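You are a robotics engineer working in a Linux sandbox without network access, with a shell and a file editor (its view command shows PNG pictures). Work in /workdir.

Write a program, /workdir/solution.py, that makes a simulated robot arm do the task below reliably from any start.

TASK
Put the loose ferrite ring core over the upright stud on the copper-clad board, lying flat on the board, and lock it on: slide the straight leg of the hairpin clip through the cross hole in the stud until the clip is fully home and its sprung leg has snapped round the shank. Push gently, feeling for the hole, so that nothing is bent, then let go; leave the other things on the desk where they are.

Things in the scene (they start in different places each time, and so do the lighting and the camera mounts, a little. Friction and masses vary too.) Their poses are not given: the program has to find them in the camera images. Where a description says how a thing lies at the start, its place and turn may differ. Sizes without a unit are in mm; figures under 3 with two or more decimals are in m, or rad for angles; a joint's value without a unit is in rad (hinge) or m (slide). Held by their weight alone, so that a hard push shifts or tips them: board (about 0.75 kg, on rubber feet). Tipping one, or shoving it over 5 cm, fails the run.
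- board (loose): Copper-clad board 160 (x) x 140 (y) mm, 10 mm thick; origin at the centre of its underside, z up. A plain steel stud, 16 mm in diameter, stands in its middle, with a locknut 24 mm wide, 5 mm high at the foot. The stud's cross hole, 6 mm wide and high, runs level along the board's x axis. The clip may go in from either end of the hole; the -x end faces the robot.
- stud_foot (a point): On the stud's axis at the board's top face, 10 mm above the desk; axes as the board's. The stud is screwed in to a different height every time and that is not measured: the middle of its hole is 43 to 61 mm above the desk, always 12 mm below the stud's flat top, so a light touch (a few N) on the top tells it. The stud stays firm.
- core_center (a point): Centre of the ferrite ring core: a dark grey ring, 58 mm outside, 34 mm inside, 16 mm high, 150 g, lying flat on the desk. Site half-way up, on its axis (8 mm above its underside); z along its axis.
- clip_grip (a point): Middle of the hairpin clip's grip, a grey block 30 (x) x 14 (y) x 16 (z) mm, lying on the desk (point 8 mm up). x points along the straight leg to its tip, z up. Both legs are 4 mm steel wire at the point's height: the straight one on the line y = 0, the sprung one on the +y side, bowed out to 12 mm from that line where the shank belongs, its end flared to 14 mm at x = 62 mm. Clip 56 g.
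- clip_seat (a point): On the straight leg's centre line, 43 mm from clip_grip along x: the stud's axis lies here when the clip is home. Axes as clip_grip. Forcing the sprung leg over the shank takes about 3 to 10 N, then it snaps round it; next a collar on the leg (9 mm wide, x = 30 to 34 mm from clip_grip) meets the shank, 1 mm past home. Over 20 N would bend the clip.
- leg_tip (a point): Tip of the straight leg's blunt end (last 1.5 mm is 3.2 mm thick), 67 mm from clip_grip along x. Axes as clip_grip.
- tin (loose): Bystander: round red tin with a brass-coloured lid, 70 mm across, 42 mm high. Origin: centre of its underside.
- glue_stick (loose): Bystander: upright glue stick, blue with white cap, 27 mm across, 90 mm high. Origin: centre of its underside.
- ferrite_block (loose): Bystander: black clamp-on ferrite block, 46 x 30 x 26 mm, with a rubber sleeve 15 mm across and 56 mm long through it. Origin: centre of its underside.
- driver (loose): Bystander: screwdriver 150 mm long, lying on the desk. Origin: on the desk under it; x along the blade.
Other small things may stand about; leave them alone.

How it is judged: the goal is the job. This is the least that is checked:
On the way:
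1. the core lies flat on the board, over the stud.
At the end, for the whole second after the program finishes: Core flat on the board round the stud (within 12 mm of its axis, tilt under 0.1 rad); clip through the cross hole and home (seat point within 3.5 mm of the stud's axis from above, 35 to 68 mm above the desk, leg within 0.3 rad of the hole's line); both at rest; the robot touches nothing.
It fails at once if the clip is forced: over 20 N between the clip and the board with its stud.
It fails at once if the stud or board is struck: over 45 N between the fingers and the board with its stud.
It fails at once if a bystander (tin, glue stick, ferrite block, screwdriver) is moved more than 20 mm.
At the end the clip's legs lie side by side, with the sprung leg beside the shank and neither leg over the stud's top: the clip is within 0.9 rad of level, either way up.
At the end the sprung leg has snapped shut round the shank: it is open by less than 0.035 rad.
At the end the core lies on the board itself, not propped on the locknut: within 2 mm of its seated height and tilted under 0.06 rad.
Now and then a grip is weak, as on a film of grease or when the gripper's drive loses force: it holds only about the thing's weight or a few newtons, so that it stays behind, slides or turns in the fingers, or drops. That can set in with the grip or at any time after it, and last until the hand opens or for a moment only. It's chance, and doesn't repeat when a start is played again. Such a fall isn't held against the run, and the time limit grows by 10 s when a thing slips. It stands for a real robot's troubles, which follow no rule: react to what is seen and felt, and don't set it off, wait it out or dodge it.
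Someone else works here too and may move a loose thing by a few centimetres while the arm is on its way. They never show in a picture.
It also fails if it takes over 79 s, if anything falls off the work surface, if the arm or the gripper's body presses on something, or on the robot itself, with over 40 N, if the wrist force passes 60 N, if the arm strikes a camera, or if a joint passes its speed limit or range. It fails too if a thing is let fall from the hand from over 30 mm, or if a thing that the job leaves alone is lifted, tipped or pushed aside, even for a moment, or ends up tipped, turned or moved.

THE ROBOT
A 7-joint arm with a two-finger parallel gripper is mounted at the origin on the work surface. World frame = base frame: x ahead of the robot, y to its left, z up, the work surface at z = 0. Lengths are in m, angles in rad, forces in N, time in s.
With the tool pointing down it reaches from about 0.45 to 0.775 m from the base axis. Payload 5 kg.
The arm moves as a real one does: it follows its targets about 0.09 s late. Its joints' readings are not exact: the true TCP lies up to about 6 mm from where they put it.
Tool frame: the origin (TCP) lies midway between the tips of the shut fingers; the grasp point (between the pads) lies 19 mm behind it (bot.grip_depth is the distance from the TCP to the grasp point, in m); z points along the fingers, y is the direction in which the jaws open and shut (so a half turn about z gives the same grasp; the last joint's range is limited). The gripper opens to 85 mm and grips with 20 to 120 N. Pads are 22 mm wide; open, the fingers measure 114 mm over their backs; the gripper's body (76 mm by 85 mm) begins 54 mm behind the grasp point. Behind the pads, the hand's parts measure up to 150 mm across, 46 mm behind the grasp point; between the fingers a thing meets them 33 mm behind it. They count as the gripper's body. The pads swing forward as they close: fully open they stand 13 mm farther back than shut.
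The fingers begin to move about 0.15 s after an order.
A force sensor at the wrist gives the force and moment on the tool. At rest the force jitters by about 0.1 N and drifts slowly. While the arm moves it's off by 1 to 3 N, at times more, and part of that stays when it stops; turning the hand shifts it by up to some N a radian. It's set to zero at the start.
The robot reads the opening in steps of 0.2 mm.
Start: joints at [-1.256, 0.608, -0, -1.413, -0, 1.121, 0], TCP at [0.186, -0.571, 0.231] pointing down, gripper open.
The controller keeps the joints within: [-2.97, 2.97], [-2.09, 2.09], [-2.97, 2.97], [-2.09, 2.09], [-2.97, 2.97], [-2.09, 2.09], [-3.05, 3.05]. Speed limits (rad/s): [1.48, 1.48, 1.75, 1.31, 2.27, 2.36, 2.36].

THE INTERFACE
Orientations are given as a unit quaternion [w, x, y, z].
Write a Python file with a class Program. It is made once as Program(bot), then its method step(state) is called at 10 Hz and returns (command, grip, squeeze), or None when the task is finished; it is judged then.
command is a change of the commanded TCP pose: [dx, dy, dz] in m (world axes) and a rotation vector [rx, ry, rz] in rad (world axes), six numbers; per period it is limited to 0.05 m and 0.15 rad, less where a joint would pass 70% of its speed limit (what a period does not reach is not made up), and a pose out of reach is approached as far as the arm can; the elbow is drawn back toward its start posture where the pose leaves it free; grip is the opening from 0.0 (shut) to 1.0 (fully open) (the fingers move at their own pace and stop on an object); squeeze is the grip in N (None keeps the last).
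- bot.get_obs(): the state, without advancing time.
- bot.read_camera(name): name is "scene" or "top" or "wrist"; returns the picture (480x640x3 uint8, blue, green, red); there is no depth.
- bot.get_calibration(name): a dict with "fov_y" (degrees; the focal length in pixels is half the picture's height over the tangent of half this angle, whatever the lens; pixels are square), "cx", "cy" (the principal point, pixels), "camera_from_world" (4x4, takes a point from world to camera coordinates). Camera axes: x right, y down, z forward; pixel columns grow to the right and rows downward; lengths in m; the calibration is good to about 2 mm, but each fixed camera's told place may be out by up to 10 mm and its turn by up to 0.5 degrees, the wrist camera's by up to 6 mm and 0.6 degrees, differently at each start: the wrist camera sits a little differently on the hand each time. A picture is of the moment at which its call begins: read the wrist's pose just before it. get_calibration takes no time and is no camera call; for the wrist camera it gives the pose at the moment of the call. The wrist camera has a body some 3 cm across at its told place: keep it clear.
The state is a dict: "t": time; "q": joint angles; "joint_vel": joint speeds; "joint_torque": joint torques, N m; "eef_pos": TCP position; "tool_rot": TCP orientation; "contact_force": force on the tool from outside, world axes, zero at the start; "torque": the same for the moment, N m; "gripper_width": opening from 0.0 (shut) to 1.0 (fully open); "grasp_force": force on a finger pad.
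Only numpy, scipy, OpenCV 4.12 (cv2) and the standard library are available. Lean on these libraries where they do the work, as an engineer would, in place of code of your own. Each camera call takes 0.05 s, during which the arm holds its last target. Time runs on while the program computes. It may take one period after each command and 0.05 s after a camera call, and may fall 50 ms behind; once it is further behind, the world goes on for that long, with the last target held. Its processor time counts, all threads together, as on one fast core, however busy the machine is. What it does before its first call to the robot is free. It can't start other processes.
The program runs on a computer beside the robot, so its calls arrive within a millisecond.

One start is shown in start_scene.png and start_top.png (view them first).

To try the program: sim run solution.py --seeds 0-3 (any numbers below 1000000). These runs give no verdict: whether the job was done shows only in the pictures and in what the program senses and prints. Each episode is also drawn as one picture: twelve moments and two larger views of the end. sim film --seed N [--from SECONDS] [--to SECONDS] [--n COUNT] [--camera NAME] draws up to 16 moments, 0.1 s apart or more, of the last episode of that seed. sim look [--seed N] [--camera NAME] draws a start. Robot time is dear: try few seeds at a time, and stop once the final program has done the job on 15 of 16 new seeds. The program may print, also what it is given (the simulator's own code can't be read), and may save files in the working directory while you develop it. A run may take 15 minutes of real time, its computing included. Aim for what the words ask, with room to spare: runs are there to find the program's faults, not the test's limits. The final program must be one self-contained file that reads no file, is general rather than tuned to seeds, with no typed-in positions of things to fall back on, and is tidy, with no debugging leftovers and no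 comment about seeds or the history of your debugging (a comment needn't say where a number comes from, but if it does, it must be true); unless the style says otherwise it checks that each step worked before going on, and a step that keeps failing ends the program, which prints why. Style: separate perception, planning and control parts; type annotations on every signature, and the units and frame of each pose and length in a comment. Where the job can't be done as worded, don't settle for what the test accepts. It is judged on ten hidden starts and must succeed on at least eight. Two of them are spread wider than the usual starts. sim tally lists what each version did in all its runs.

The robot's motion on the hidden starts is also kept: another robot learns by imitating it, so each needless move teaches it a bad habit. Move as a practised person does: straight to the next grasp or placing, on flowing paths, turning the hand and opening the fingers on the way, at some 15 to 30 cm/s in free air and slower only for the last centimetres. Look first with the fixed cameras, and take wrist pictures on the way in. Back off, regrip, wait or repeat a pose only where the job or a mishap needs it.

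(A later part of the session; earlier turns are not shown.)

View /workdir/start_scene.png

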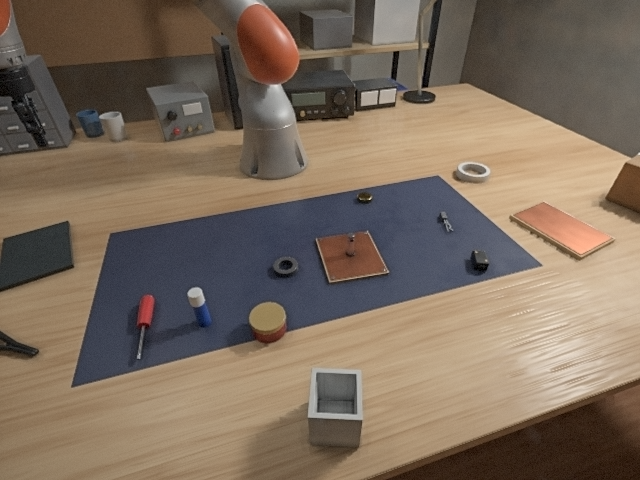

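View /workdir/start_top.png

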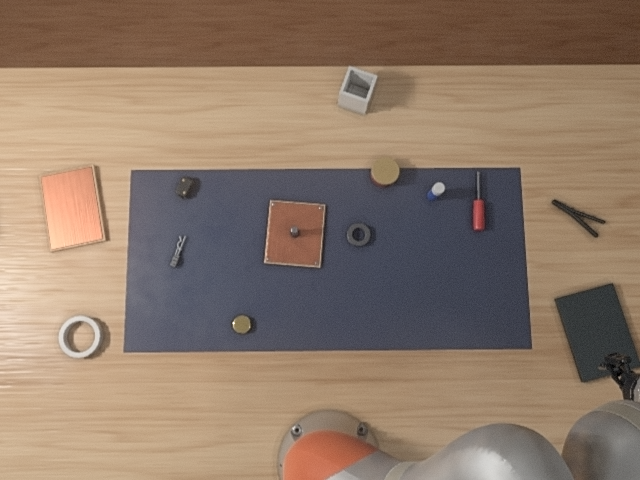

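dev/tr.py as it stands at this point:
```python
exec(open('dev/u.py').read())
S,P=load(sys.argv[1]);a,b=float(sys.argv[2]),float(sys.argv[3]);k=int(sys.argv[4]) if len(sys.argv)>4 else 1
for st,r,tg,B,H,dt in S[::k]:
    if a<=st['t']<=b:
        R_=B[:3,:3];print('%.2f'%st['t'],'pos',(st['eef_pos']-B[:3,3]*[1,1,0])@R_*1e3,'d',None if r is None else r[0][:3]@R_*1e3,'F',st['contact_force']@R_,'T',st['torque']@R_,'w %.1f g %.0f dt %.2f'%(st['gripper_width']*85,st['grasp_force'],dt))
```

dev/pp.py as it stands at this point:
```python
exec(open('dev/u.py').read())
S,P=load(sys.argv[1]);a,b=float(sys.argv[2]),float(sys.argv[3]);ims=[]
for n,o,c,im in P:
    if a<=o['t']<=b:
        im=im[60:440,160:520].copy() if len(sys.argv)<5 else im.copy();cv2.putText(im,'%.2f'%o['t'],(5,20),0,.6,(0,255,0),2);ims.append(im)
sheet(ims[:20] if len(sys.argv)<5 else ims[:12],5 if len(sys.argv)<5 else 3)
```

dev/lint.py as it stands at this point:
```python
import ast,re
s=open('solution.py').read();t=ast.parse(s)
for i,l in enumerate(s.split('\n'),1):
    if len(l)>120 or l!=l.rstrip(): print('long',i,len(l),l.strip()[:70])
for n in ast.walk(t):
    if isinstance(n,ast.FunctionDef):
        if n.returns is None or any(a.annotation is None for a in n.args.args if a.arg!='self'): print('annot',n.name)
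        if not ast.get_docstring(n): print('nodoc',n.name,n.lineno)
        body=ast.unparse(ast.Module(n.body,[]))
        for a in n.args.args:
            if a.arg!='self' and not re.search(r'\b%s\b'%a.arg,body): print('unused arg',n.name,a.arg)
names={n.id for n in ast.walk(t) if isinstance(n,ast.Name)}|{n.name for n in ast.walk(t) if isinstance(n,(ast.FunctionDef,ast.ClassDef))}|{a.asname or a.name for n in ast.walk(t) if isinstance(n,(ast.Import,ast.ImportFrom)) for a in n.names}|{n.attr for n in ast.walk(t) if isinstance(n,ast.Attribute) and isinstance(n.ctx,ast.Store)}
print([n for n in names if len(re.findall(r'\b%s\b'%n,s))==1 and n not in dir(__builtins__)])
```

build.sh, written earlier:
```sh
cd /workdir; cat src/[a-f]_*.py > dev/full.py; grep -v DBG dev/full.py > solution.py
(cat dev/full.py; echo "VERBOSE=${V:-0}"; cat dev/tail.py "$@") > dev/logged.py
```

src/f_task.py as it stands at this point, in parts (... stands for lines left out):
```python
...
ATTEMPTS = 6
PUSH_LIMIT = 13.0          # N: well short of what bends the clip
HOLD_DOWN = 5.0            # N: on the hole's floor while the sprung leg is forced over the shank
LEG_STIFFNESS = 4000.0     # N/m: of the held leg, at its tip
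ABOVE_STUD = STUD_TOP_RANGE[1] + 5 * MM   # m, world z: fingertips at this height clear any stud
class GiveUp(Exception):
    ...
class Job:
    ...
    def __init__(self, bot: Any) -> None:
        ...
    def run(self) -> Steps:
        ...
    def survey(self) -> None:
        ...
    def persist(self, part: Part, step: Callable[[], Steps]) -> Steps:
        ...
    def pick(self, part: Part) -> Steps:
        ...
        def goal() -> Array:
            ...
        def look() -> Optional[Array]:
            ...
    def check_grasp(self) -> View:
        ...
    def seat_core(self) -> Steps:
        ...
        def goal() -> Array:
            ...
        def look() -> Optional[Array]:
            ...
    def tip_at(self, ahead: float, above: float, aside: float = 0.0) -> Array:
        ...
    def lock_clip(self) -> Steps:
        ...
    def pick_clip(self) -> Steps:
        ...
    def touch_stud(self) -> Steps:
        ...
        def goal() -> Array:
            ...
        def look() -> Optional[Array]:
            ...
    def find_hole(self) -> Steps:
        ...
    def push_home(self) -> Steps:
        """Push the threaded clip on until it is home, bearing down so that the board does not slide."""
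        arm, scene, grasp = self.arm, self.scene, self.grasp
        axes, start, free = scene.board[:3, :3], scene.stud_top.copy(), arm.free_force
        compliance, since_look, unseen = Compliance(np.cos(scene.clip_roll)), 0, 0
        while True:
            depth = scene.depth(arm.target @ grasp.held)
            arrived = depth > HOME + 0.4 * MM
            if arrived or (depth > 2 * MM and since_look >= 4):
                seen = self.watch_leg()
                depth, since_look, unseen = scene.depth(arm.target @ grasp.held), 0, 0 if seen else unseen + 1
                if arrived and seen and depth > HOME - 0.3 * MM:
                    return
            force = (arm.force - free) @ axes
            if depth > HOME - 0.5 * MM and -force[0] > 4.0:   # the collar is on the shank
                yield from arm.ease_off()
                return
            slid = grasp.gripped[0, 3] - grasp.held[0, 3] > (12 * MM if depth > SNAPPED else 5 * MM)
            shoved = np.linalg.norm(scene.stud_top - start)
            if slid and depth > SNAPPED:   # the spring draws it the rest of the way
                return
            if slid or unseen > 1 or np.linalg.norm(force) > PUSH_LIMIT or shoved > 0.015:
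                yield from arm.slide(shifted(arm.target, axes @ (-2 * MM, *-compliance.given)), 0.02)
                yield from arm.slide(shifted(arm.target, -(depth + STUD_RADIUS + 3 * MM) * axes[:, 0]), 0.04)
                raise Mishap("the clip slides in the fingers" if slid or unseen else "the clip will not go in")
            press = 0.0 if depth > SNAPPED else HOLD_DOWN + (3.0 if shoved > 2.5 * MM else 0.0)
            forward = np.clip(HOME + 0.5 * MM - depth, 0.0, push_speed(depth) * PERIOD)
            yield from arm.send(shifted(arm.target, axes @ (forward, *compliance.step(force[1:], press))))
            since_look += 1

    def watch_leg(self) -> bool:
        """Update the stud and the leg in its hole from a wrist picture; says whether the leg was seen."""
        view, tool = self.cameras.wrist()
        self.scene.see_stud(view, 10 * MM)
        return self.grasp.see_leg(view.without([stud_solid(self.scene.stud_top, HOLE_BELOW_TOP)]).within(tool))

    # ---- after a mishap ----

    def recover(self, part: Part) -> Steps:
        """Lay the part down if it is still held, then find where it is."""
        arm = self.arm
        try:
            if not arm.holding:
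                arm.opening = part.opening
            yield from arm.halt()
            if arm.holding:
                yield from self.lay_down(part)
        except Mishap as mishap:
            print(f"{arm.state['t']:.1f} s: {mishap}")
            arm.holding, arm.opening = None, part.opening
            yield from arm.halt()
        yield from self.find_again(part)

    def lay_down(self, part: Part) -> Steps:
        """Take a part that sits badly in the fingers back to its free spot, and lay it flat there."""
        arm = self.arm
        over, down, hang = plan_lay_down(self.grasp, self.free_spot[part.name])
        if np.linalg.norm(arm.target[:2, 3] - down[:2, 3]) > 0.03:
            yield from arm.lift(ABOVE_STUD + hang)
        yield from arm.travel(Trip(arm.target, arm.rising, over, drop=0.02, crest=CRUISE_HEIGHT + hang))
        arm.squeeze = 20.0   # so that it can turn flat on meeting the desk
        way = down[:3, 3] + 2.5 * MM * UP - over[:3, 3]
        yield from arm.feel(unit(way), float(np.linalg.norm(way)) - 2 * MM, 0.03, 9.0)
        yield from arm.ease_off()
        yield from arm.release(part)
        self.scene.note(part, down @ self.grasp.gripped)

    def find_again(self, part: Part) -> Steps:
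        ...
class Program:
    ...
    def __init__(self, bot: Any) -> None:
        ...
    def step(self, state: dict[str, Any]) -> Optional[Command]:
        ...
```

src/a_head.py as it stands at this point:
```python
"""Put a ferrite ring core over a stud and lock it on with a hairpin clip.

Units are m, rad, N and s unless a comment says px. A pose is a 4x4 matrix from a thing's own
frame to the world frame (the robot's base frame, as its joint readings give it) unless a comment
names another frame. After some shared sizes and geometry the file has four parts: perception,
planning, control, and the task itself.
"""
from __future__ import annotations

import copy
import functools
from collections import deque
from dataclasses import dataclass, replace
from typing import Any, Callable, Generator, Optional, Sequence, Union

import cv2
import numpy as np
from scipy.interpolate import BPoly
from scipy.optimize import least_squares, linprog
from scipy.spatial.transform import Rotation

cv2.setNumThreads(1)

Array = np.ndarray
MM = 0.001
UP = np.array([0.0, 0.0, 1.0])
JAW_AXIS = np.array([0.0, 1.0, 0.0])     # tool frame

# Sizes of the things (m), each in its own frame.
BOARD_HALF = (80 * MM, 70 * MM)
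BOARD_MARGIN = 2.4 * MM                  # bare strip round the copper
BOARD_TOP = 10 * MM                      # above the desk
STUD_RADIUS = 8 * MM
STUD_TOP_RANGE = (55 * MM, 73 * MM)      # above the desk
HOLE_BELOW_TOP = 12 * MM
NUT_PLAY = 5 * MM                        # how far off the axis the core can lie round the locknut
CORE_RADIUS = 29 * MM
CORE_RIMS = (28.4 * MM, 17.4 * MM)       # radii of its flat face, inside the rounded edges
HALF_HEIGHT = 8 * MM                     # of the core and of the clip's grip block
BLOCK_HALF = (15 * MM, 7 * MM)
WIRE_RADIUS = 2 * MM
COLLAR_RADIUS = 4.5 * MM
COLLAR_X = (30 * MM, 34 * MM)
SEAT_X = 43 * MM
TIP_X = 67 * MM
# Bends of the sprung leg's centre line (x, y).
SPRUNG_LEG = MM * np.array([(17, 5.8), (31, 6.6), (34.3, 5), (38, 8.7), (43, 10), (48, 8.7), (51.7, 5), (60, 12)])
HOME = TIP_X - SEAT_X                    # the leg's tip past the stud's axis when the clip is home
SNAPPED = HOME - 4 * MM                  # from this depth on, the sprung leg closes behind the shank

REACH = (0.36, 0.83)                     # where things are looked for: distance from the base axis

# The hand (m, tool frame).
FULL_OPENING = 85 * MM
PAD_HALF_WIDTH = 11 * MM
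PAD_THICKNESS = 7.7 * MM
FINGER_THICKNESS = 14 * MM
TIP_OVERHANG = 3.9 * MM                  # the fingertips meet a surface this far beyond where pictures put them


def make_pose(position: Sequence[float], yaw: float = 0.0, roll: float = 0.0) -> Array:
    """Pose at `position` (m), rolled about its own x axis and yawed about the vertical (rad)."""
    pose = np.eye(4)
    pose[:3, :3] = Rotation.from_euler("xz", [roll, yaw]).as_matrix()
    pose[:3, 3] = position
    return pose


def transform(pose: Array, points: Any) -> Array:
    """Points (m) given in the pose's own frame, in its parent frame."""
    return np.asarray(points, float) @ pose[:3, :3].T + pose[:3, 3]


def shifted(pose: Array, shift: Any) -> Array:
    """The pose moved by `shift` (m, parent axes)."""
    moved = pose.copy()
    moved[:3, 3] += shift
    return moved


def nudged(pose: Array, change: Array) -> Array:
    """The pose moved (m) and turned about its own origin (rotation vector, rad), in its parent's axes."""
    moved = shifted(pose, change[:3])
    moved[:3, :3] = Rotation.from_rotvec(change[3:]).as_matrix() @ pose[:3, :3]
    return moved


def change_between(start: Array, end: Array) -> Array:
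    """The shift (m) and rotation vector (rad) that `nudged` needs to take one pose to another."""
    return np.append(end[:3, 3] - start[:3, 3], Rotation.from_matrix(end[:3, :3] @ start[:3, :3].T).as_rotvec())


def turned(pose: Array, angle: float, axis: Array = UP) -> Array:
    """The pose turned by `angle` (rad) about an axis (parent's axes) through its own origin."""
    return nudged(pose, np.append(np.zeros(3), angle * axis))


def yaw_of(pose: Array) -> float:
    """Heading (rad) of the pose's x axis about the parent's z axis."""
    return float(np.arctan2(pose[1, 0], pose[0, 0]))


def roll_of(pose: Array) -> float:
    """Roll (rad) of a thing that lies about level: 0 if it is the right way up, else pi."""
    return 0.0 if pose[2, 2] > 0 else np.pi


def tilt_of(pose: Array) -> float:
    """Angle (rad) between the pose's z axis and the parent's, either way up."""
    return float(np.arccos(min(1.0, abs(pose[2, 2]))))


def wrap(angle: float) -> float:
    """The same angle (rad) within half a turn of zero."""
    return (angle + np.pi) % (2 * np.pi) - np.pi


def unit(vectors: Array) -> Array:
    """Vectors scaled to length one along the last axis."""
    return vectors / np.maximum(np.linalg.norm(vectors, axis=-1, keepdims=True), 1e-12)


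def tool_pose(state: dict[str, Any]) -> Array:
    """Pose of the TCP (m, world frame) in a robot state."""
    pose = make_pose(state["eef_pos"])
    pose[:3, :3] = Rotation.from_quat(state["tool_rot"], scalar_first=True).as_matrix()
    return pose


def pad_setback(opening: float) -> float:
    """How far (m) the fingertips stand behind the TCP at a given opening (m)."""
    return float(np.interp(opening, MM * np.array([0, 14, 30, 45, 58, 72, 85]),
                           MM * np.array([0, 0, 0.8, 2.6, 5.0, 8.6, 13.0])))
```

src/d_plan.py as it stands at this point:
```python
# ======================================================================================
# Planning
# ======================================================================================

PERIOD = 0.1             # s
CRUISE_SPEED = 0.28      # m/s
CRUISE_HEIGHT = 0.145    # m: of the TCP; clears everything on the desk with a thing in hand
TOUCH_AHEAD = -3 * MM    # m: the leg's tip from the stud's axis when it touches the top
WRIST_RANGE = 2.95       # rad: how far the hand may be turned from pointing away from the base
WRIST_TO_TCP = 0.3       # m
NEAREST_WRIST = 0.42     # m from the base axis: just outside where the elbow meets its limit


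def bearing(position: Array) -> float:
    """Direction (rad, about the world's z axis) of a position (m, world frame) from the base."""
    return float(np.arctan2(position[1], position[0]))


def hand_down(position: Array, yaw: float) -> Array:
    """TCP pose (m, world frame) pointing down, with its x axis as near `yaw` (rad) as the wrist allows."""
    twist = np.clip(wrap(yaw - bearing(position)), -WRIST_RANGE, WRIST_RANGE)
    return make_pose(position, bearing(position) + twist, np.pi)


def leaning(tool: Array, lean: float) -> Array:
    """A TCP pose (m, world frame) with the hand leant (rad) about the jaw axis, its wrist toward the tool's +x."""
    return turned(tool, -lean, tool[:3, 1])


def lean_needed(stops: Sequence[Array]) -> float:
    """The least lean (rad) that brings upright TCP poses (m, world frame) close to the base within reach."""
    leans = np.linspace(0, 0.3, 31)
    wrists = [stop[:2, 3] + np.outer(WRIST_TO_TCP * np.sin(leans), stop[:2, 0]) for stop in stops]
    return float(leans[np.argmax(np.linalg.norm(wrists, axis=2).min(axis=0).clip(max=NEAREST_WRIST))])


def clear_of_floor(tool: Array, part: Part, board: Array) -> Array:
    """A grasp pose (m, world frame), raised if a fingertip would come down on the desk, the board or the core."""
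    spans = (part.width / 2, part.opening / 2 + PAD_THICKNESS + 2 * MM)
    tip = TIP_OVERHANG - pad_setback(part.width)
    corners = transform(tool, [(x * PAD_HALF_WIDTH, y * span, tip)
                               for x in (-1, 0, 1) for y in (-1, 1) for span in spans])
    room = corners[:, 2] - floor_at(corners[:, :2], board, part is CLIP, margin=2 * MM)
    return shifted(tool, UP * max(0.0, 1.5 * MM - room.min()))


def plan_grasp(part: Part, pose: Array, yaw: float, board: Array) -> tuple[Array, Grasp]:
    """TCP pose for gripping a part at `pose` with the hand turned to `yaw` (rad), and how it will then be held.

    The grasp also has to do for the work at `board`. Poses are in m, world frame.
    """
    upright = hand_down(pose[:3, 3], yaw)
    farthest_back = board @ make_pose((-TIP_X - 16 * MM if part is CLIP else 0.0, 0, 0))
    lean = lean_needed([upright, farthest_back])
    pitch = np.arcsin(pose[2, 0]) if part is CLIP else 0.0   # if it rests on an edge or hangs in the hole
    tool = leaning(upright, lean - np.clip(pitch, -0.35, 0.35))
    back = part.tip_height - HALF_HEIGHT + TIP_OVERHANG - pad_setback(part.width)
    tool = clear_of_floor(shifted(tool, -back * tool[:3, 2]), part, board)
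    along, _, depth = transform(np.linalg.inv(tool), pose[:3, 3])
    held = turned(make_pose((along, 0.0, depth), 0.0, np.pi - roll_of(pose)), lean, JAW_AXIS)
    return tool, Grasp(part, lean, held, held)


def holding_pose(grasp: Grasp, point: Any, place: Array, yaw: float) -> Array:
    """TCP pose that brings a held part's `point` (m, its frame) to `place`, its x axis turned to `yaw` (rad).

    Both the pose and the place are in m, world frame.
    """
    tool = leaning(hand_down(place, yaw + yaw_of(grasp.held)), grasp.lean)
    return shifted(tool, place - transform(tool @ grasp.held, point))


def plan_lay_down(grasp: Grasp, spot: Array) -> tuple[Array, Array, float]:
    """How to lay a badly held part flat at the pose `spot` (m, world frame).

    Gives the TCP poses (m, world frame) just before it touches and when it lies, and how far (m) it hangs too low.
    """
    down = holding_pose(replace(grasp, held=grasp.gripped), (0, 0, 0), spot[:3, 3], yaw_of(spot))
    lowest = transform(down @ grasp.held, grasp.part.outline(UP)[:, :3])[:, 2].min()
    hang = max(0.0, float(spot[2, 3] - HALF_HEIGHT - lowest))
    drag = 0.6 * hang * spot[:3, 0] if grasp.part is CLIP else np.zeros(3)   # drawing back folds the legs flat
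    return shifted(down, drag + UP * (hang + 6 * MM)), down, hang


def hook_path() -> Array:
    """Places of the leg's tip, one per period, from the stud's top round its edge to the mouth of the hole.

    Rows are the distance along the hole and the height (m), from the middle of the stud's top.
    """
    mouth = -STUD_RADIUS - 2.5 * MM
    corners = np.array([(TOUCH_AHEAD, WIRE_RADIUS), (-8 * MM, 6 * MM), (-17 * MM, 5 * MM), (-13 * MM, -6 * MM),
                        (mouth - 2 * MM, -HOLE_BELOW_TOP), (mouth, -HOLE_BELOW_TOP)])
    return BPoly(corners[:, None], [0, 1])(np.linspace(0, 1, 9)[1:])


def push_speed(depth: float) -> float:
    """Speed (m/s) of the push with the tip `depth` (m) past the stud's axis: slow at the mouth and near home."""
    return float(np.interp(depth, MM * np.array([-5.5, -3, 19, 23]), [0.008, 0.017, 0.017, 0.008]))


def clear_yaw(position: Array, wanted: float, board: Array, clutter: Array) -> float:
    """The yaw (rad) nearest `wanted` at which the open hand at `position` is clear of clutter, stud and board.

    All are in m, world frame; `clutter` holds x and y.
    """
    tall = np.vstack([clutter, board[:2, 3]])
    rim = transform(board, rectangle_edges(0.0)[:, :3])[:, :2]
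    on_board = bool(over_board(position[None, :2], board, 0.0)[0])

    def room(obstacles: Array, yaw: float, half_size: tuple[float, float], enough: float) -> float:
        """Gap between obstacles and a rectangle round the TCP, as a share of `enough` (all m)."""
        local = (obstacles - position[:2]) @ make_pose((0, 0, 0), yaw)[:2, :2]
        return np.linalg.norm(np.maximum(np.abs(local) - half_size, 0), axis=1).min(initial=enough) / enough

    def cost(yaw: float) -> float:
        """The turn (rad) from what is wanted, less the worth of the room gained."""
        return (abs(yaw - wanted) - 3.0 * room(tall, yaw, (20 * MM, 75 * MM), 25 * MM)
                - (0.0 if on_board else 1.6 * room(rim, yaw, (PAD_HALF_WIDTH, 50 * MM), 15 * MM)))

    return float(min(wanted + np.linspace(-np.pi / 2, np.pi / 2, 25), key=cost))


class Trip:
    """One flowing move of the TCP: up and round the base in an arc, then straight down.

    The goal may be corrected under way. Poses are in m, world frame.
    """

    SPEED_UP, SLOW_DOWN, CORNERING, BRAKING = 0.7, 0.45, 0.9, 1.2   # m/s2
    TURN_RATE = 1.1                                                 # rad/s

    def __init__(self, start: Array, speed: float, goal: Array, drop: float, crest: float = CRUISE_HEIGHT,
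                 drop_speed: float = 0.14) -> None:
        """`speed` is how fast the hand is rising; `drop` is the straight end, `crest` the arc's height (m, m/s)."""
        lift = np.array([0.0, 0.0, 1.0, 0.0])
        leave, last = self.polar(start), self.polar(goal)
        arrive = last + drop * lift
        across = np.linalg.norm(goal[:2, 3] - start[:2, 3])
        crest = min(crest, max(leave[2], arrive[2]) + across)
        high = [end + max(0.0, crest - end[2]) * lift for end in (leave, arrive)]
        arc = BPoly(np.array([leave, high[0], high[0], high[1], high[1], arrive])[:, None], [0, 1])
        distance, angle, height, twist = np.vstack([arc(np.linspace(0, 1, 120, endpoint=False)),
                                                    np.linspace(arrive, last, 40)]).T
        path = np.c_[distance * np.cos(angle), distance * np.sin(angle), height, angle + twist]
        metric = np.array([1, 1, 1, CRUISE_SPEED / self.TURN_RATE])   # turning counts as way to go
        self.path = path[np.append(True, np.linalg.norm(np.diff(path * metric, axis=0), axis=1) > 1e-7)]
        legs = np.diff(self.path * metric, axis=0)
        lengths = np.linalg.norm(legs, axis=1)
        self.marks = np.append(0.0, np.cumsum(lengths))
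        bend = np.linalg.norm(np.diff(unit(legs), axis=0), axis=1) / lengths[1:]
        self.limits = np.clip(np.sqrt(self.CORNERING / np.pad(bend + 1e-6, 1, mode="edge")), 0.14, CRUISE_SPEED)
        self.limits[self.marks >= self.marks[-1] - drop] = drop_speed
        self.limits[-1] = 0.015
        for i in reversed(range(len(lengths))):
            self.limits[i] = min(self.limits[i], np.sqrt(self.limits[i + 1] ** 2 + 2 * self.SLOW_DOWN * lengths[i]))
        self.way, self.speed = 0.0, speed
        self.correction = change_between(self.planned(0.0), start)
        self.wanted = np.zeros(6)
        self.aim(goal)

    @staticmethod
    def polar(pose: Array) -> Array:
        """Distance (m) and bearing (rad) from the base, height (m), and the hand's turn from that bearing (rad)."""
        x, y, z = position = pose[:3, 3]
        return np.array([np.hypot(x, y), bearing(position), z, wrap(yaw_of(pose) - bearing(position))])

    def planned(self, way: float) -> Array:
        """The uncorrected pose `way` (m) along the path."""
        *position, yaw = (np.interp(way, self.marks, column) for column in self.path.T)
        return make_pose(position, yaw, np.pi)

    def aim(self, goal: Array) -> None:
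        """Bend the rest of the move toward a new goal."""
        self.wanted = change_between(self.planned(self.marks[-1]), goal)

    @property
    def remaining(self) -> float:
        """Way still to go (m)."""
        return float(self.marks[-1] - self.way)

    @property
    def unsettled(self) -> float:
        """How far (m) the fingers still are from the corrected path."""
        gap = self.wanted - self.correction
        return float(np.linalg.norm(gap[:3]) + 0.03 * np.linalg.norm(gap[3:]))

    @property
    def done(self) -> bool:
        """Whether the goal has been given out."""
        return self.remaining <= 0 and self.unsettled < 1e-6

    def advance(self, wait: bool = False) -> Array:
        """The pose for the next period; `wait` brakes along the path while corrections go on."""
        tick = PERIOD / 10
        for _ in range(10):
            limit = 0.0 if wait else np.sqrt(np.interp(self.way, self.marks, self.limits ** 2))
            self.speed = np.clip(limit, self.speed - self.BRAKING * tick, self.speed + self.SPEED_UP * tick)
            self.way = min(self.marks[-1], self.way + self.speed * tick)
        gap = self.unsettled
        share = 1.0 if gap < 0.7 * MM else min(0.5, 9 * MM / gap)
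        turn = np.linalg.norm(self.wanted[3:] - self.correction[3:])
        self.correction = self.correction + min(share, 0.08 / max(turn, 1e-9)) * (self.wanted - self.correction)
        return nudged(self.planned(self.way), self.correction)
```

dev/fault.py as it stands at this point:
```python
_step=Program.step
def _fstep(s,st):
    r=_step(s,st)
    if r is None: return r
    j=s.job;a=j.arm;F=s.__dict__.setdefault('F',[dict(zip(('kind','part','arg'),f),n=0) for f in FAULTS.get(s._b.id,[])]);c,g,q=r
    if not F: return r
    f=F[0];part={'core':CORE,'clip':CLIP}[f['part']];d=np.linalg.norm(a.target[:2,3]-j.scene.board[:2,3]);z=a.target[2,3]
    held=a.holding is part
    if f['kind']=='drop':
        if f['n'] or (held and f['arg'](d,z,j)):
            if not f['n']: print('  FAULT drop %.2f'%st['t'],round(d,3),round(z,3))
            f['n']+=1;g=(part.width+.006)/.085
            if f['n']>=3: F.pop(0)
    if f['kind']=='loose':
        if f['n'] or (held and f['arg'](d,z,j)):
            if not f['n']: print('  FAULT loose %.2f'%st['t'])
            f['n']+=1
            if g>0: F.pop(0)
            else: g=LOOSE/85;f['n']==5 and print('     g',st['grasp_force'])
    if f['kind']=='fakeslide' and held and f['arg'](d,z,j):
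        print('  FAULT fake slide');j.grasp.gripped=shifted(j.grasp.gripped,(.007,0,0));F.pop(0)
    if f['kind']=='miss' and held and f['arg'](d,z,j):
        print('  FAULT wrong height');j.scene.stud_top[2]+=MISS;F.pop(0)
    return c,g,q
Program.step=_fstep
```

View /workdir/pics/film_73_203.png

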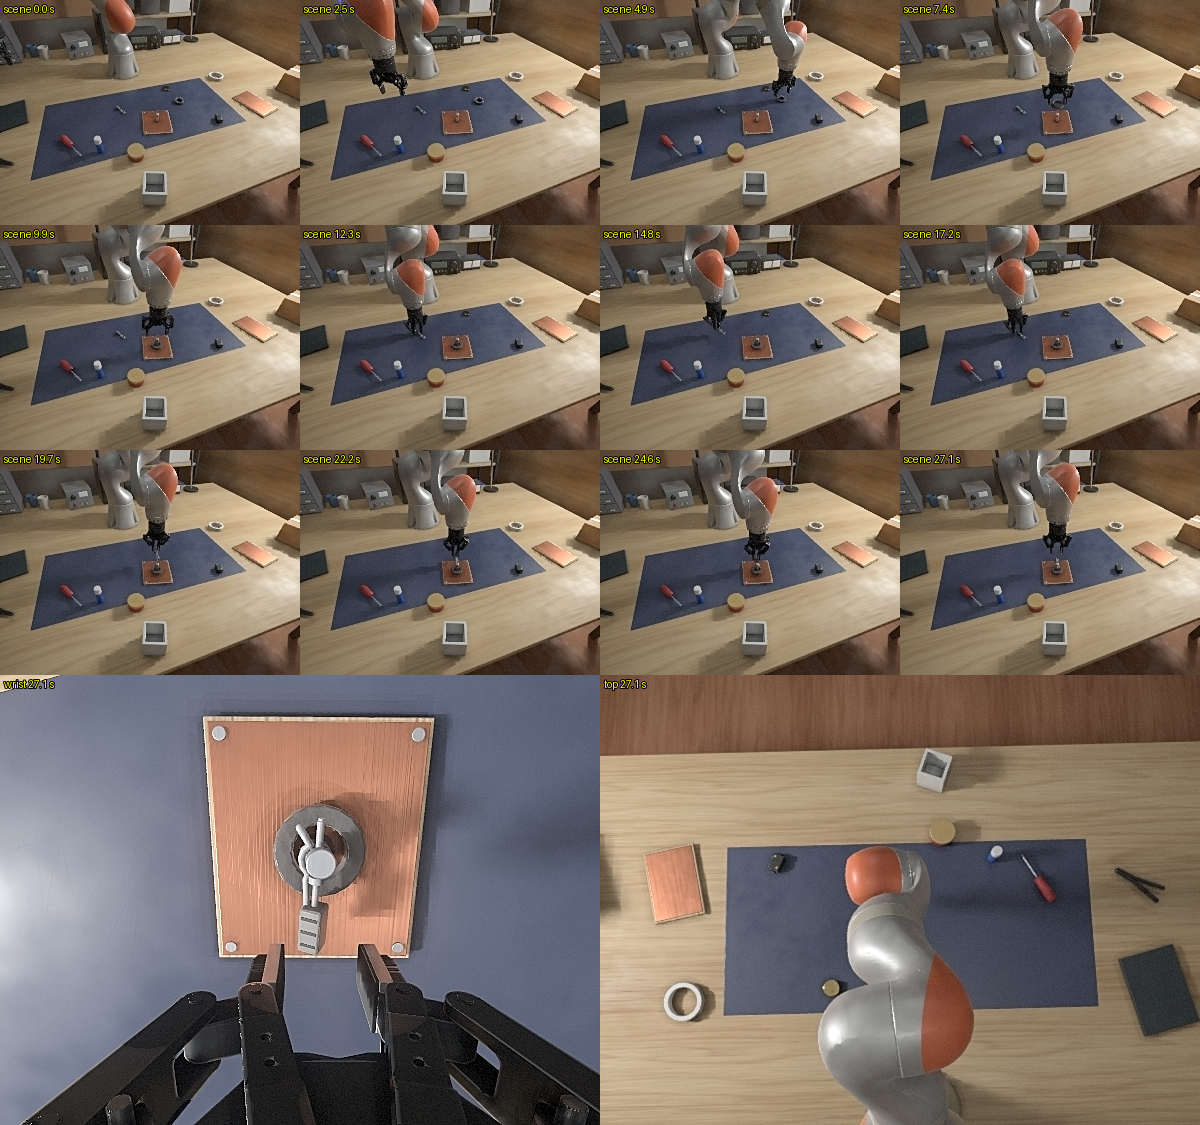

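```bash
cd /workdir && cat > dev/f1.py <<'E'
LOOSE=13.905;MISS=.004
FAULTS={17646:[('drop','core',lambda d,z,j:d<.145),('drop','clip',lambda d,z,j:d<.048 and z<j.scene.stud_top[2]-.004)],
 68183:[('drop','core',lambda d,z,j:d<.03),('drop','clip',lambda d,z,j:d<.25 and z>.1)]}
E
md5sum solution.py; V=0 sh dev/build.sh dev/fault.py dev/f1.py; md5sum solution.py; sim run dev/logged.py --seeds 14,15
```

```text
9ff3d0619f8b9a6600ce835783c3f002  solution.py
9ff3d0619f8b9a6600ce835783c3f002  solution.py
seed 14: ran (38.44 s, 1.64 s of it while the program computed)
  peaks (forces smoothed over 0.04 s; joint_speed as a share of its limit): {'wrist_N': 41.74, 'joint_speed': 0.46}
  printed:
    id 17646
      6.30 picked core [438.4 387.3   7.8  -0.    0.    0. ] desk 0.0 [] depth -3.6 lean 0.00
      FAULT drop 7.70 0.138 0.14
    8.6 s: the core slipped out of the fingers
      12.13 picked core [565.5 168.3   7.8  -0.   -0.   -0. ] desk -0.6 [-1.1 -0.7  0.1  0.1 -0.6 -0.7 -0.3] depth -3.6 lean 0.00
      15.78 feel [-0. -0. -1.] went 3.2 of 6.5 5.2
      18.78 picked clip [572.4 -97.8   9.8  -0.    0.    6.2] desk 0.1 [-1.1 -0.7  0.1  0.1 -0.6 -0.7 -0.3  0.6 -0.5 -0.4  0.3  0.7  0.6  0.9  3.   1.7] depth -1.1 lean 0.00
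      21.68 feel [-0. -0. -1.] went 5.7 of 10.5 3.2
      23.38 feel [0.95 0.31 0.  ] went 5.8 of 6.0 None
      FAULT drop 24.83 0.048 0.054
    27.2 s: the clip slides in the fingers
    28.8 s: the hand bumped into something
    36.6 s: the clip is not where it was
      threaded depth 23.7 [(0.62, 0.83)]
    Done: the core is 0.6 mm off centre, the clip 0.3 mm from home.
seed 15: stopped at 21.46 s: the force at the wrist passed 60 N (21.46 s, 0.63 s of it while the program computed)
  peaks (forces smoothed over 0.04 s; joint_speed as a share of its limit): {'wrist_N': 64.14, 'joint_speed': 0.37}
  printed:
    id 68183
      3.58 picked core [ 374.4 -214.2    4.8   -0.     0.    -0. ] desk 0.0 [] depth -3.6 lean 0.00
      FAULT drop 5.53 0.025 0.127
    5.9 s: the core has slid or turned in the fingers
    6.3 s: the core slipped out of the fingers
      8.78 picked core [581.8  86.2  21.3   0.    0.  -23.9] desk 1.1 [-0.3  1.9  1.1  1.1  1.2 -2.1] depth -3.6 lean 0.00
      11.93 feel [-0. -0. -1.] went 6.2 of 6.5 None
      15.32 picked clip [388.2 289.4   6.6  -0.    0.    5.4] desk 1.2 [-0.3  1.9  1.1  1.1  1.2 -2.1  1.8  1.8  1.1  2.1] depth -0.0 lean 0.00
      FAULT drop 15.97 0.248 0.123
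    16.3 s: the clip has slid or turned in the fingers
    16.7 s: the clip slipped out of the fingers
      threaded None []
      19.43 picked clip [462.2 245.5  13.2 180.    0.    4.7] desk 1.1 [-0.3  1.9  1.1  1.1  1.2 -2.1  1.8  1.8  1.1  2.1 -3.9] depth -1.1 lean 0.00
    19.4 s: the clip lies on its side
      21.43 feel [ 0.  0. -1.] went 0.5 of 1.5 68.4
seed 14 drawn, picture: /workdir/pics/film_75_14.png
seed 15 drawn, picture: /workdir/pics/film_75_15.png
2 run
```

```bash
cd /workdir && python3 dev/tr.py 17646 24.6 29.2 1 | cut -c1-140; python3 dev/pp.py 17646 24 38; cp data/run_17646.pkl data/run_87646.pkl
```

View /workdir/pics/a.png

```text
24.68 pos [-52.76   0.49  53.33] d [1.7  0.09 0.11] F [-4.95  2.54  6.03] T [0.54 0.61 0.13] w 11.8 g 69 dt 0.05
24.83 pos [-50.63   0.55  53.53] d [1.7  0.09 0.03] F [-1.13  2.48  4.83] T [ 0.47 -0.04  0.1 ] w 11.8 g 69 dt 0.00
24.93 pos [-48.91   0.59  53.64] d [1.69 0.05 0.02] F [-0.04  1.9   4.75] T [ 0.32 -0.16  0.07] w 11.8 g 69 dt 0.00
25.03 pos [-47.34   0.61  53.61] d [1.31 0.   0.02] F [ 0.27  0.48 -0.25] T [-0.01 -0.01 -0.02] w 17.8 g 0 dt 0.00
25.13 pos [-45.8    0.61  53.58] d [0.94 0.   0.02] F [ 0.02  0.09 -0.33] T [-0.02 -0.01 -0.  ] w 20.0 g 0 dt 0.04
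25.28 pos [-44.5    0.61  53.59] d [0.8  0.   0.01] F [-0.07  0.2  -0.52] T [ 0.01 -0.01 -0.01] w 20.0 g 0 dt 0.00
25.38 pos [-43.66   0.61  53.61] d [0.38 0.   0.03] F [-0.72  1.03 -0.23] T [ 0.15 -0.03  0.03] w 14.1 g 5 dt 0.00
25.48 pos [-43.01   0.68  53.63] d [1.23 0.   0.12] F [-0.98  1.01  1.07] T [0.18 0.17 0.04] w 10.8 g 68 dt 0.04
25.63 pos [-42.25   0.67  53.78] d [0.95 0.01 0.3 ] F [-2.08  1.4   4.01] T [0.24 0.33 0.02] w 10.2 g 35 dt 0.00
25.73 pos [-41.21   0.64  53.88] d [0.8  0.   0.05] F [-0.18  0.75  0.07] T [ 0.04 -0.01  0.01] w 13.9 g 2 dt 0.00
25.83 pos [-40.3    0.65  54.05] d [0.42 0.   0.05] F [-0.63  0.91  0.1 ] T [0.07 0.03 0.02] w 13.9 g 2 dt 0.00
25.93 pos [-39.63   0.65  54.11] d [-0.    0.    0.02] F [-0.56  0.59 -0.33] T [0.05 0.04 0.  ] w 13.9 g 3 dt 0.05
26.08 pos [-39.29   0.65  54.14] d [-1.   -0.6   0.43] F [-0.35  0.39 -0.06] T [0.06 0.06 0.01] w 13.9 g 3 dt 0.05
26.23 pos [-39.56   0.44  54.3 ] d [-1.   -0.6   0.43] F [ 0.82  1.04 -0.47] T [ 0.14 -0.06  0.01] w 13.9 g 3 dt 0.00
26.33 pos [-40.47  -0.03  54.69] d [-1.09  0.    0.  ] F [ 0.65  0.95 -0.38] T [ 0.25 -0.07  0.04] w 13.9 g 4 dt 0.00
26.43 pos [-41.48  -0.42  54.99] d [-3.13 -0.   -0.  ] F [ 0.57  1.29 -0.26] T [ 0.28 -0.07  0.05] w 13.9 g 4 dt 0.00
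26.53 pos [-43.24  -0.47  55.01] d [-4.79 -0.    0.  ] F [ 0.73  1.37 -0.06] T [ 0.22 -0.03  0.05] w 13.9 g 3 dt 0.00
26.63 pos [-46.7   -0.5   55.02] d [-5.87  0.   -0.  ] F [0.95 1.15 0.16] T [ 0.17 -0.04  0.02] w 13.9 g 3 dt 0.00
26.73 pos [-51.3   -0.45  55.11] d [-6.25  0.    0.  ] F [ 4.72  0.93 -1.08] T [ 0.22 -1.02 -0.  ] w 10.2 g 68 dt 0.00
26.83 pos [-57.15  -0.59  55.13] d [-5.87 -0.   -0.  ] F [ 4.06  0.07 -0.95] T [ 0.02 -0.92  0.  ] w 10.2 g 68 dt 0.00
26.93 pos [-63.27  -0.62  55.13] d [-4.79 -0.    0.  ] F [ 3.93 -0.08 -1.12] T [ 0.   -0.92 -0.02] w 10.2 g 68 dt 0.00
27.03 pos [-68.85  -0.62  55.13] d [-3.13 -0.   -0.  ] F [ 4.44  0.07 -1.43] T [-0.01 -0.87 -0.02] w 10.2 g 68 dt 0.00
27.13 pos [-73.21  -0.62  55.12] d [-1.09  0.    0.  ] F [ 4.18  0.38 -1.28] T [ 0.01 -0.86 -0.02] w 10.2 g 68 dt 0.00
27.23 pos [-75.84  -0.62  55.12] d [0. 0. 6.] F [ 3.94 -0.09 -1.45] T [-0.02 -0.84 -0.02] w 10.2 g 68 dt 0.00
27.33 pos [-76.99  -0.56  56.96] d [ 0.  0. 12.] F [ 3.46  0.15 -5.1 ] T [-0.03 -0.38 -0.01] w 10.2 g 68 dt 0.00
27.43 pos [-77.73  -0.45  64.07] d [ 0.  0. 18.] F [ -0.47   0.46 -12.85] T [-0.05  0.64 -0.02] w 10.2 g 68 dt 0.00
27.53 pos [-77.8   -0.44  77.35] d [ 0.19 -0.72 19.59] F [  0.23  -0.59 -10.95] T [-0.    0.48  0.02] w 10.2 g 68 dt 0.00
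27.63 pos [-77.55  -0.7   95.37] d [ 1.34 -5.12 14.71] F [  0.68   0.43 -10.14] T [0.02 0.43 0.01] w 10.2 g 69 dt 0.00
27.73 pos [-76.85  -2.74 113.29] d [  2.93 -12.16   9.15] F [-0.95  1.04 -7.97] T [0.11 0.44 0.01] w 10.2 g 69 dt 0.00
27.83 pos [-75.03  -9.66 126.65] d [  4.22 -20.57   4.9 ] F [-0.61  2.65 -8.61] T [0.18 0.48 0.06] w 10.2 g 69 dt 0.00
27.93 pos [-71.76 -23.77 134.93] d [  4.   -25.64   0.61] F [-0.62  3.11 -9.49] T [0.28 0.47 0.05] w 10.2 g 69 dt 0.00
28.03 pos [-67.65 -45.19 138.79] d [  2.67 -25.67  -3.71] F [ 0.65  0.7  -9.16] T [0.22 0.4  0.04] w 10.2 g 69 dt 0.00
28.13 pos [-64.   -70.49 138.49] d [  1.25 -21.6   -8.76] F [ 1.04 -0.07 -9.11] T [0.07 0.36 0.01] w 10.2 g 69 dt 0.00
28.23 pos [-61.71 -95.01 133.58] d [  0.34 -14.19 -13.93] F [ 0.65 -0.26 -8.7 ] T [-0.14  0.38 -0.03] w 10.2 g 69 dt 0.00
28.33 pos [ -60.61 -114.8   123.67] d [  0.03  -7.92 -20.79] F [ 0.37 -1.55 -8.72] T [-0.31  0.2  -0.05] w 10.0 g 68 dt 0.00
28.43 pos [ -60.48 -127.6   107.92] d [ -0.02  -2.67 -24.33] F [-0.04 -1.76 -8.77] T [-0.2   0.38 -0.02] w 9.8 g 68 dt 0.00
28.53 pos [ -60.52 -134.44   86.56] d [ -0.    -0.43 -20.  ] F [-1.69 -3.47 -7.78] T [-0.48  0.73 -0.1 ] w 9.8 g 68 dt 0.00
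28.63 pos [ -60.41 -136.63   64.01] d [ -0.    -0.03 -15.45] F [-0.57  0.72  6.2 ] T [ 0.23 -0.16  0.04] w 9.8 g 74 dt 0.00
28.73 pos [ -61.07 -137.16   45.61] d [-0.78  0.13 12.6 ] F [-18.45  11.47  38.14] T [2.15 3.3  0.25] w 9.8 g 81 dt 0.00
28.83 pos [ -61.2  -136.67   38.78] d [ 0.   0.  10.6] F [-10.28   8.97   9.38] T [1.61 1.73 0.29] w 9.8 g 80 dt 0.00
28.93 pos [ -61.46 -136.71   47.81] d [ 0.    0.   21.19] F [-1.71  3.18 -4.27] T [0.55 0.58 0.1 ] w 9.8 g 79 dt 0.00
29.03 pos [ -61.39 -137.01   61.74] d [ 0.   0.  10.6] F [-0.25  0.48 -0.68] T [-0.03 -0.   -0.01] w 15.7 g 0 dt 0.00
29.13 pos [ -60.87 -137.26   79.01] d [0. 0. 0.] F [0.14 0.02 1.1 ] T [ 0.01  0.   -0.  ] w 30.4 g 0 dt 0.00
```

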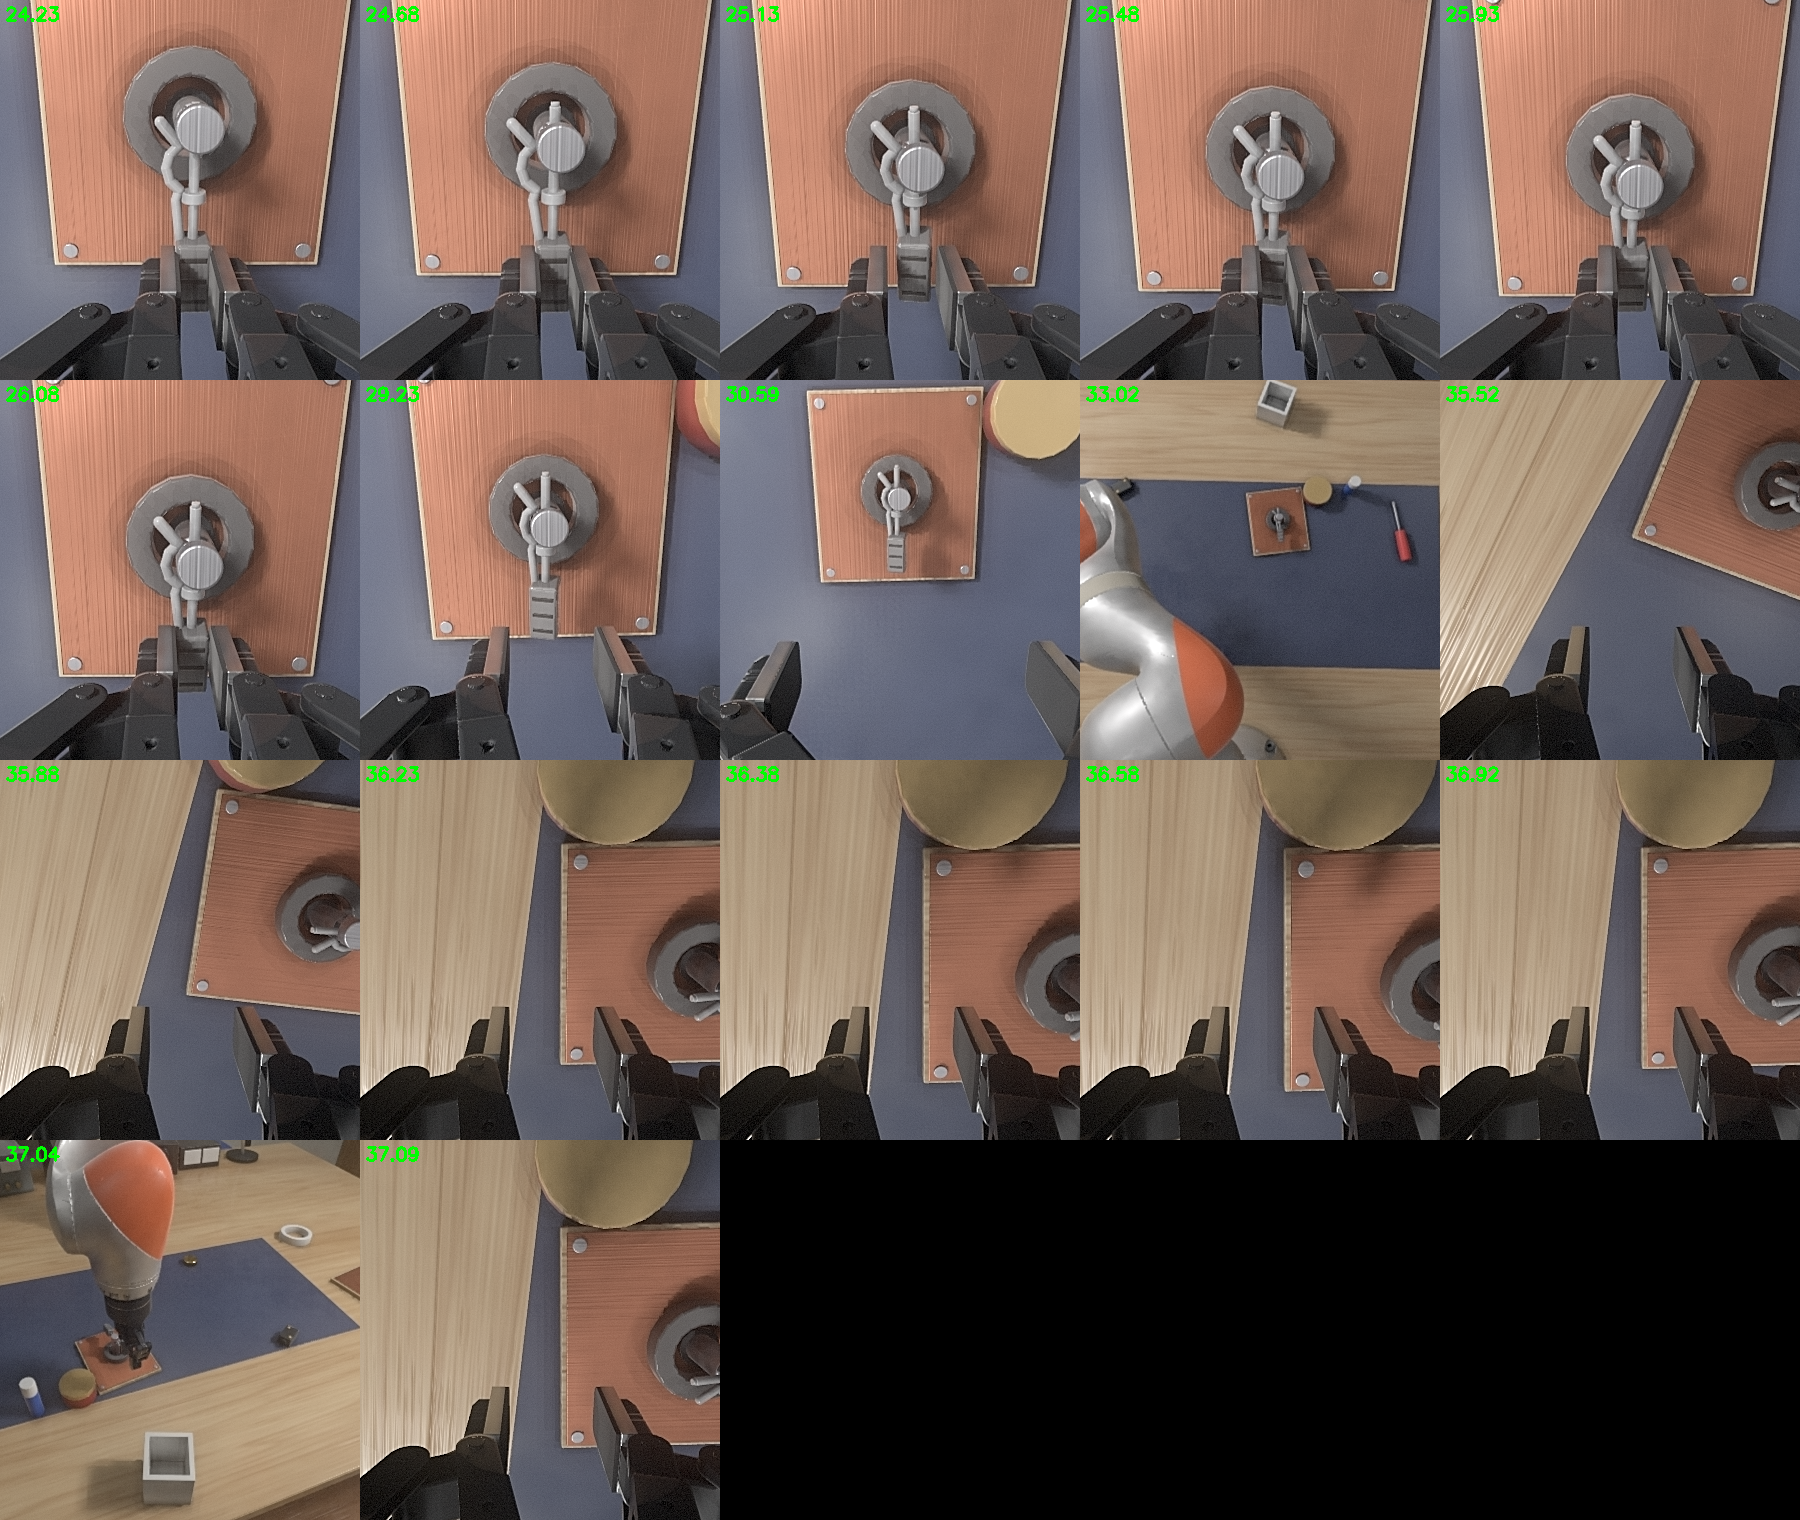

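```bash
cd /workdir && python3 - <<'E'
exec(open('dev/ed.py').read())
s=open('src/f_task.py').read()
a=s.index("            if depth > HOME - 0.5 * MM and -force[0] > 4.0");b=s.index("            press = 0.0 if depth")
s=s[:a]+'''            slid, shoved = grasp.gripped[0, 3] - grasp.held[0, 3], np.linalg.norm(scene.stud_top - start)
            stuck = np.linalg.norm(force) > PUSH_LIMIT or shoved > 0.015
            loose = unseen > 1 or slid > (12 * MM if depth > OVER_CREST else 5 * MM)
            on_collar = depth > SNAPPED and -force[0] > 4.0
            if on_collar or (depth > OVER_CREST and (stuck or loose)):   # pulling back would drag the board
                yield from arm.ease_off()
                return
            if stuck or loose:
                yield from self.withdraw(depth, compliance.given)
                raise Mishap("the clip slides in the fingers" if loose else "the clip will not go in")
'''+s[b:]
s=s.replace('''    # ---- after a mishap ----
''','''    # ---- after a mishap ----

    def withdraw(self, depth: float, given: Array) -> Steps:
        """Undo the shift `given` (m, board y and z) and draw the leg out from `depth` (m); let go if it is caught."""
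        arm, scene = self.arm, self.scene
        axes, start = scene.board[:3, :3], scene.stud_top.copy()
        yield from arm.slide(shifted(arm.target, axes @ (-2 * MM, *-given)), 0.02)
        yield from arm.slide(shifted(arm.target, -(depth + STUD_RADIUS + 3 * MM) * axes[:, 0]), 0.04)
        scene.see_stud(self.cameras.wrist()[0], 0.035)
        if (start - scene.stud_top) @ axes[:, 0] > 0.012:   # the board has come along
            yield from arm.release(CLIP)
''')
open('src/f_task.py','w').write(s)
sub('src/a_head.py',('''SNAPPED = HOME - 4 * MM                  # from this depth on, the sprung leg closes behind the shank
''','''OVER_CREST = HOME - 8 * MM               # from this depth on, the spring draws the clip in
SNAPPED = HOME - 4 * MM                  # and from this one, the sprung leg is behind the shank
'''))
sub('src/d_plan.py',('UP * (hang + 6 * MM)), down, hang','UP * (hang + 15 * MM)), down, hang'),('just before it touches and when it lies','shortly before it touches and when it lies'))
sub('src/f_task.py',('over, drop=0.02, crest','over, drop=0.012, crest'),("# so that it can turn flat on meeting the desk","# so that it yields and turns flat on meeting the desk"))
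sub('dev/fault.py',("j.grasp.gripped=shifted(j.grasp.gripped,(.007,0,0));F.pop(0)","j.grasp.gripped=shifted(j.grasp.gripped,(.007,0,0));F.pop(0);globals().update(OVER_CREST=CR.get(s._b.id,OVER_CREST))"))
E
cat > dev/f1.py <<'E'
LOOSE=13.905;MISS=.004;CR={47557:.03}
FAULTS={17646:[('drop','clip',lambda d,z,j:d<.048 and z<j.scene.stud_top[2]-.004)],
 68183:[('fakeslide','clip',lambda d,z,j:d<.0545 and z<j.scene.stud_top[2]-.004),('drop','clip',lambda d,z,j:d<.25 and z>.1 and j.arm.state['t']>22)],
 47557:[('fakeslide','clip',lambda d,z,j:d<.046 and z<j.scene.stud_top[2]-.004)]}
E
V=0 sh dev/build.sh dev/fault.py dev/f1.py; python3 dev/lint.py | grep long; sim run dev/logged.py --seeds 8,14,15
```

```text
seed 8: ran (37.84 s, 0.24 s of it while the program computed)
  peaks (forces smoothed over 0.04 s; joint_speed as a share of its limit): {'wrist_N': 19.54, 'joint_speed': 0.51}; upsets: ['core was moved 16 mm at 2.4 s']
  printed:
    id 47557
      4.14 picked core [ 477.6 -109.6    6.5   -0.    -0.    -0. ] desk 0.0 [] depth -3.6 lean 0.00
      7.64 feel [-0. -0. -1.] went 3.5 of 6.5 14.7
      11.34 picked clip [361.3 400.1   8.2  -0.    0.    0.8] desk -0.5 [-0.3 -0.7 -0.8  1.1] depth -1.1 lean 0.00
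      15.19 feel [-0. -0. -1.] went 7.9 of 10.5 1.7
      16.89 feel [ 0.97  0.25 -0.  ] went 5.8 of 6.0 None
      FAULT fake slide
    19.8 s: the clip slides in the fingers
      threaded depth 19.1 [(0.64, 0.94)]
      threaded depth 19.1 [(0.67, 0.87)]
      21.54 picked clip [474.1  86.3  53.3  -3.9 -12.7  17. ] desk -0.4 [-0.3 -0.7 -0.8  1.1  0.  -0.6 -1.2 -0.3] depth -1.1 lean 0.00
    22.8 s: the clip will not go in
      25.69 feel [ 0.  0. -1.] went 9.7 of 10.5 None
      27.99 picked clip [359.5 399.1   8.1  -0.   -0.    0.9] desk -0.4 [-0.3 -0.7 -0.8  1.1  0.  -0.6 -1.2 -0.3] depth -1.1 lean 0.00
      31.84 feel [-0. -0. -1.] went 7.9 of 10.5 1.7
      33.54 feel [ 0.97  0.26 -0.  ] went 5.8 of 6.0 None
      35.64 push: F min [-5.01 -0.37  0.08] max [0.15 2.57 7.24] stud moved [-0.49  0.6  -0.  ] depth 24.6 held [   0.14    0.01   -1.1  -180.      0.      0.2 ] top 70.7 70.6
      threaded depth 23.2 [(0.65, 0.93)]
    Done: the core is 0.2 mm off centre, the clip 0.8 mm from home.
seed 14: ran (22.72 s, 0.23 s of it while the program computed)
  peaks (forces smoothed over 0.04 s; joint_speed as a share of its limit): {'wrist_N': 16.02, 'joint_speed': 0.31}
  printed:
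    id 17646
      6.38 picked core [438.4 387.2   7.6  -0.    0.    0. ] desk 0.0 [] depth -3.6 lean 0.00
      10.43 feel [-0. -0. -1.] went 3.9 of 6.5 15.5
      13.43 picked clip [572.6 -97.6  10.2  -0.    0.    6.2] desk 0.6 [-0.9 -0.6  0.4  0.6  0.9  3.1  1.7] depth -1.1 lean 0.00
      16.52 feel [-0. -0. -1.] went 7.1 of 10.5 3.3
      18.23 feel [0.95 0.31 0.  ] went 5.8 of 6.0 None
      FAULT drop 19.52 0.048 0.054
      20.48 push: F min [-5.26  0.01 -0.27] max [0.16 2.99 7.23] stud moved [ 0.28 -0.03 -0.  ] depth 23.9 held [   0.32    0.16   -1.1  -180.      0.     -0.41] top 68.3 67.1
      threaded depth 21.5 [(0.67, 0.93)]
    Done: the core is 0.7 mm off centre, the clip 2.5 mm from home.
seed 15: ran (37.18 s, 0.53 s of it while the program computed)
  peaks (forces smoothed over 0.04 s; joint_speed as a share of its limit): {'wrist_N': 15.02, 'joint_speed': 0.37}
  printed:
    id 68183
      3.52 picked core [ 374.4 -214.1    4.3   -0.     0.    -0. ] desk 0.0 [] depth -3.6 lean 0.00
      8.07 feel [-0. -0. -1.] went 6.2 of 6.5 None
      11.88 picked clip [388.6 289.2   6.7  -0.   -0.    5.4] desk 2.1 [0.8 2.2 2.  4.1] depth 0.8 lean 0.00
      15.57 feel [-0. -0. -1.] went 9.2 of 10.5 2.6
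      17.27 feel [ 0.91 -0.4   0.  ] went 5.8 of 6.0 None
      FAULT fake slide
    19.2 s: the clip slides in the fingers
      21.73 feel [ 0.  0. -1.] went 9.7 of 10.5 None
      24.02 picked clip [382.  288.3   8.4  -0.   -0.    5.7] desk 2.1 [ 0.8  2.2  2.   4.1  2.5 -2. ] depth -0.9 lean 0.00
      FAULT drop 24.77 0.231 0.132
    25.3 s: the clip has slid or turned in the fingers
    25.5 s: the clip slipped out of the fingers
      threaded None []
      28.27 picked clip [473.  219.2   6.4  -0.   -0.   -2. ] desk 2.0 [ 0.8  2.2  2.   4.1  2.5 -2.  -1.5  3.4  2.7  2.1 -0.1  0.8] depth 1.0 lean 0.00
      31.18 feel [-0. -0. -1.] went 5.7 of 10.5 2.7
      32.88 feel [ 0.91 -0.4  -0.  ] went 5.8 of 6.0 None
      34.98 push: F min [-5.29 -0.48 -0.43] max [0.12 1.78 6.05] stud moved [-0.17  0.09 -0.  ] depth 24.1 held [   0.21    0.25    0.97 -180.     -0.     -0.26] top 64.1 61.7
      threaded depth 23.5 [(0.61, 0.79)]
    Done: the core is 1.8 mm off centre, the clip 0.5 mm from home.
seed 8 drawn, picture: /workdir/pics/film_78_8.png
seed 14 drawn, picture: /workdir/pics/film_78_14.png
seed 15 drawn, picture: /workdir/pics/film_78_15.png
3 run
```

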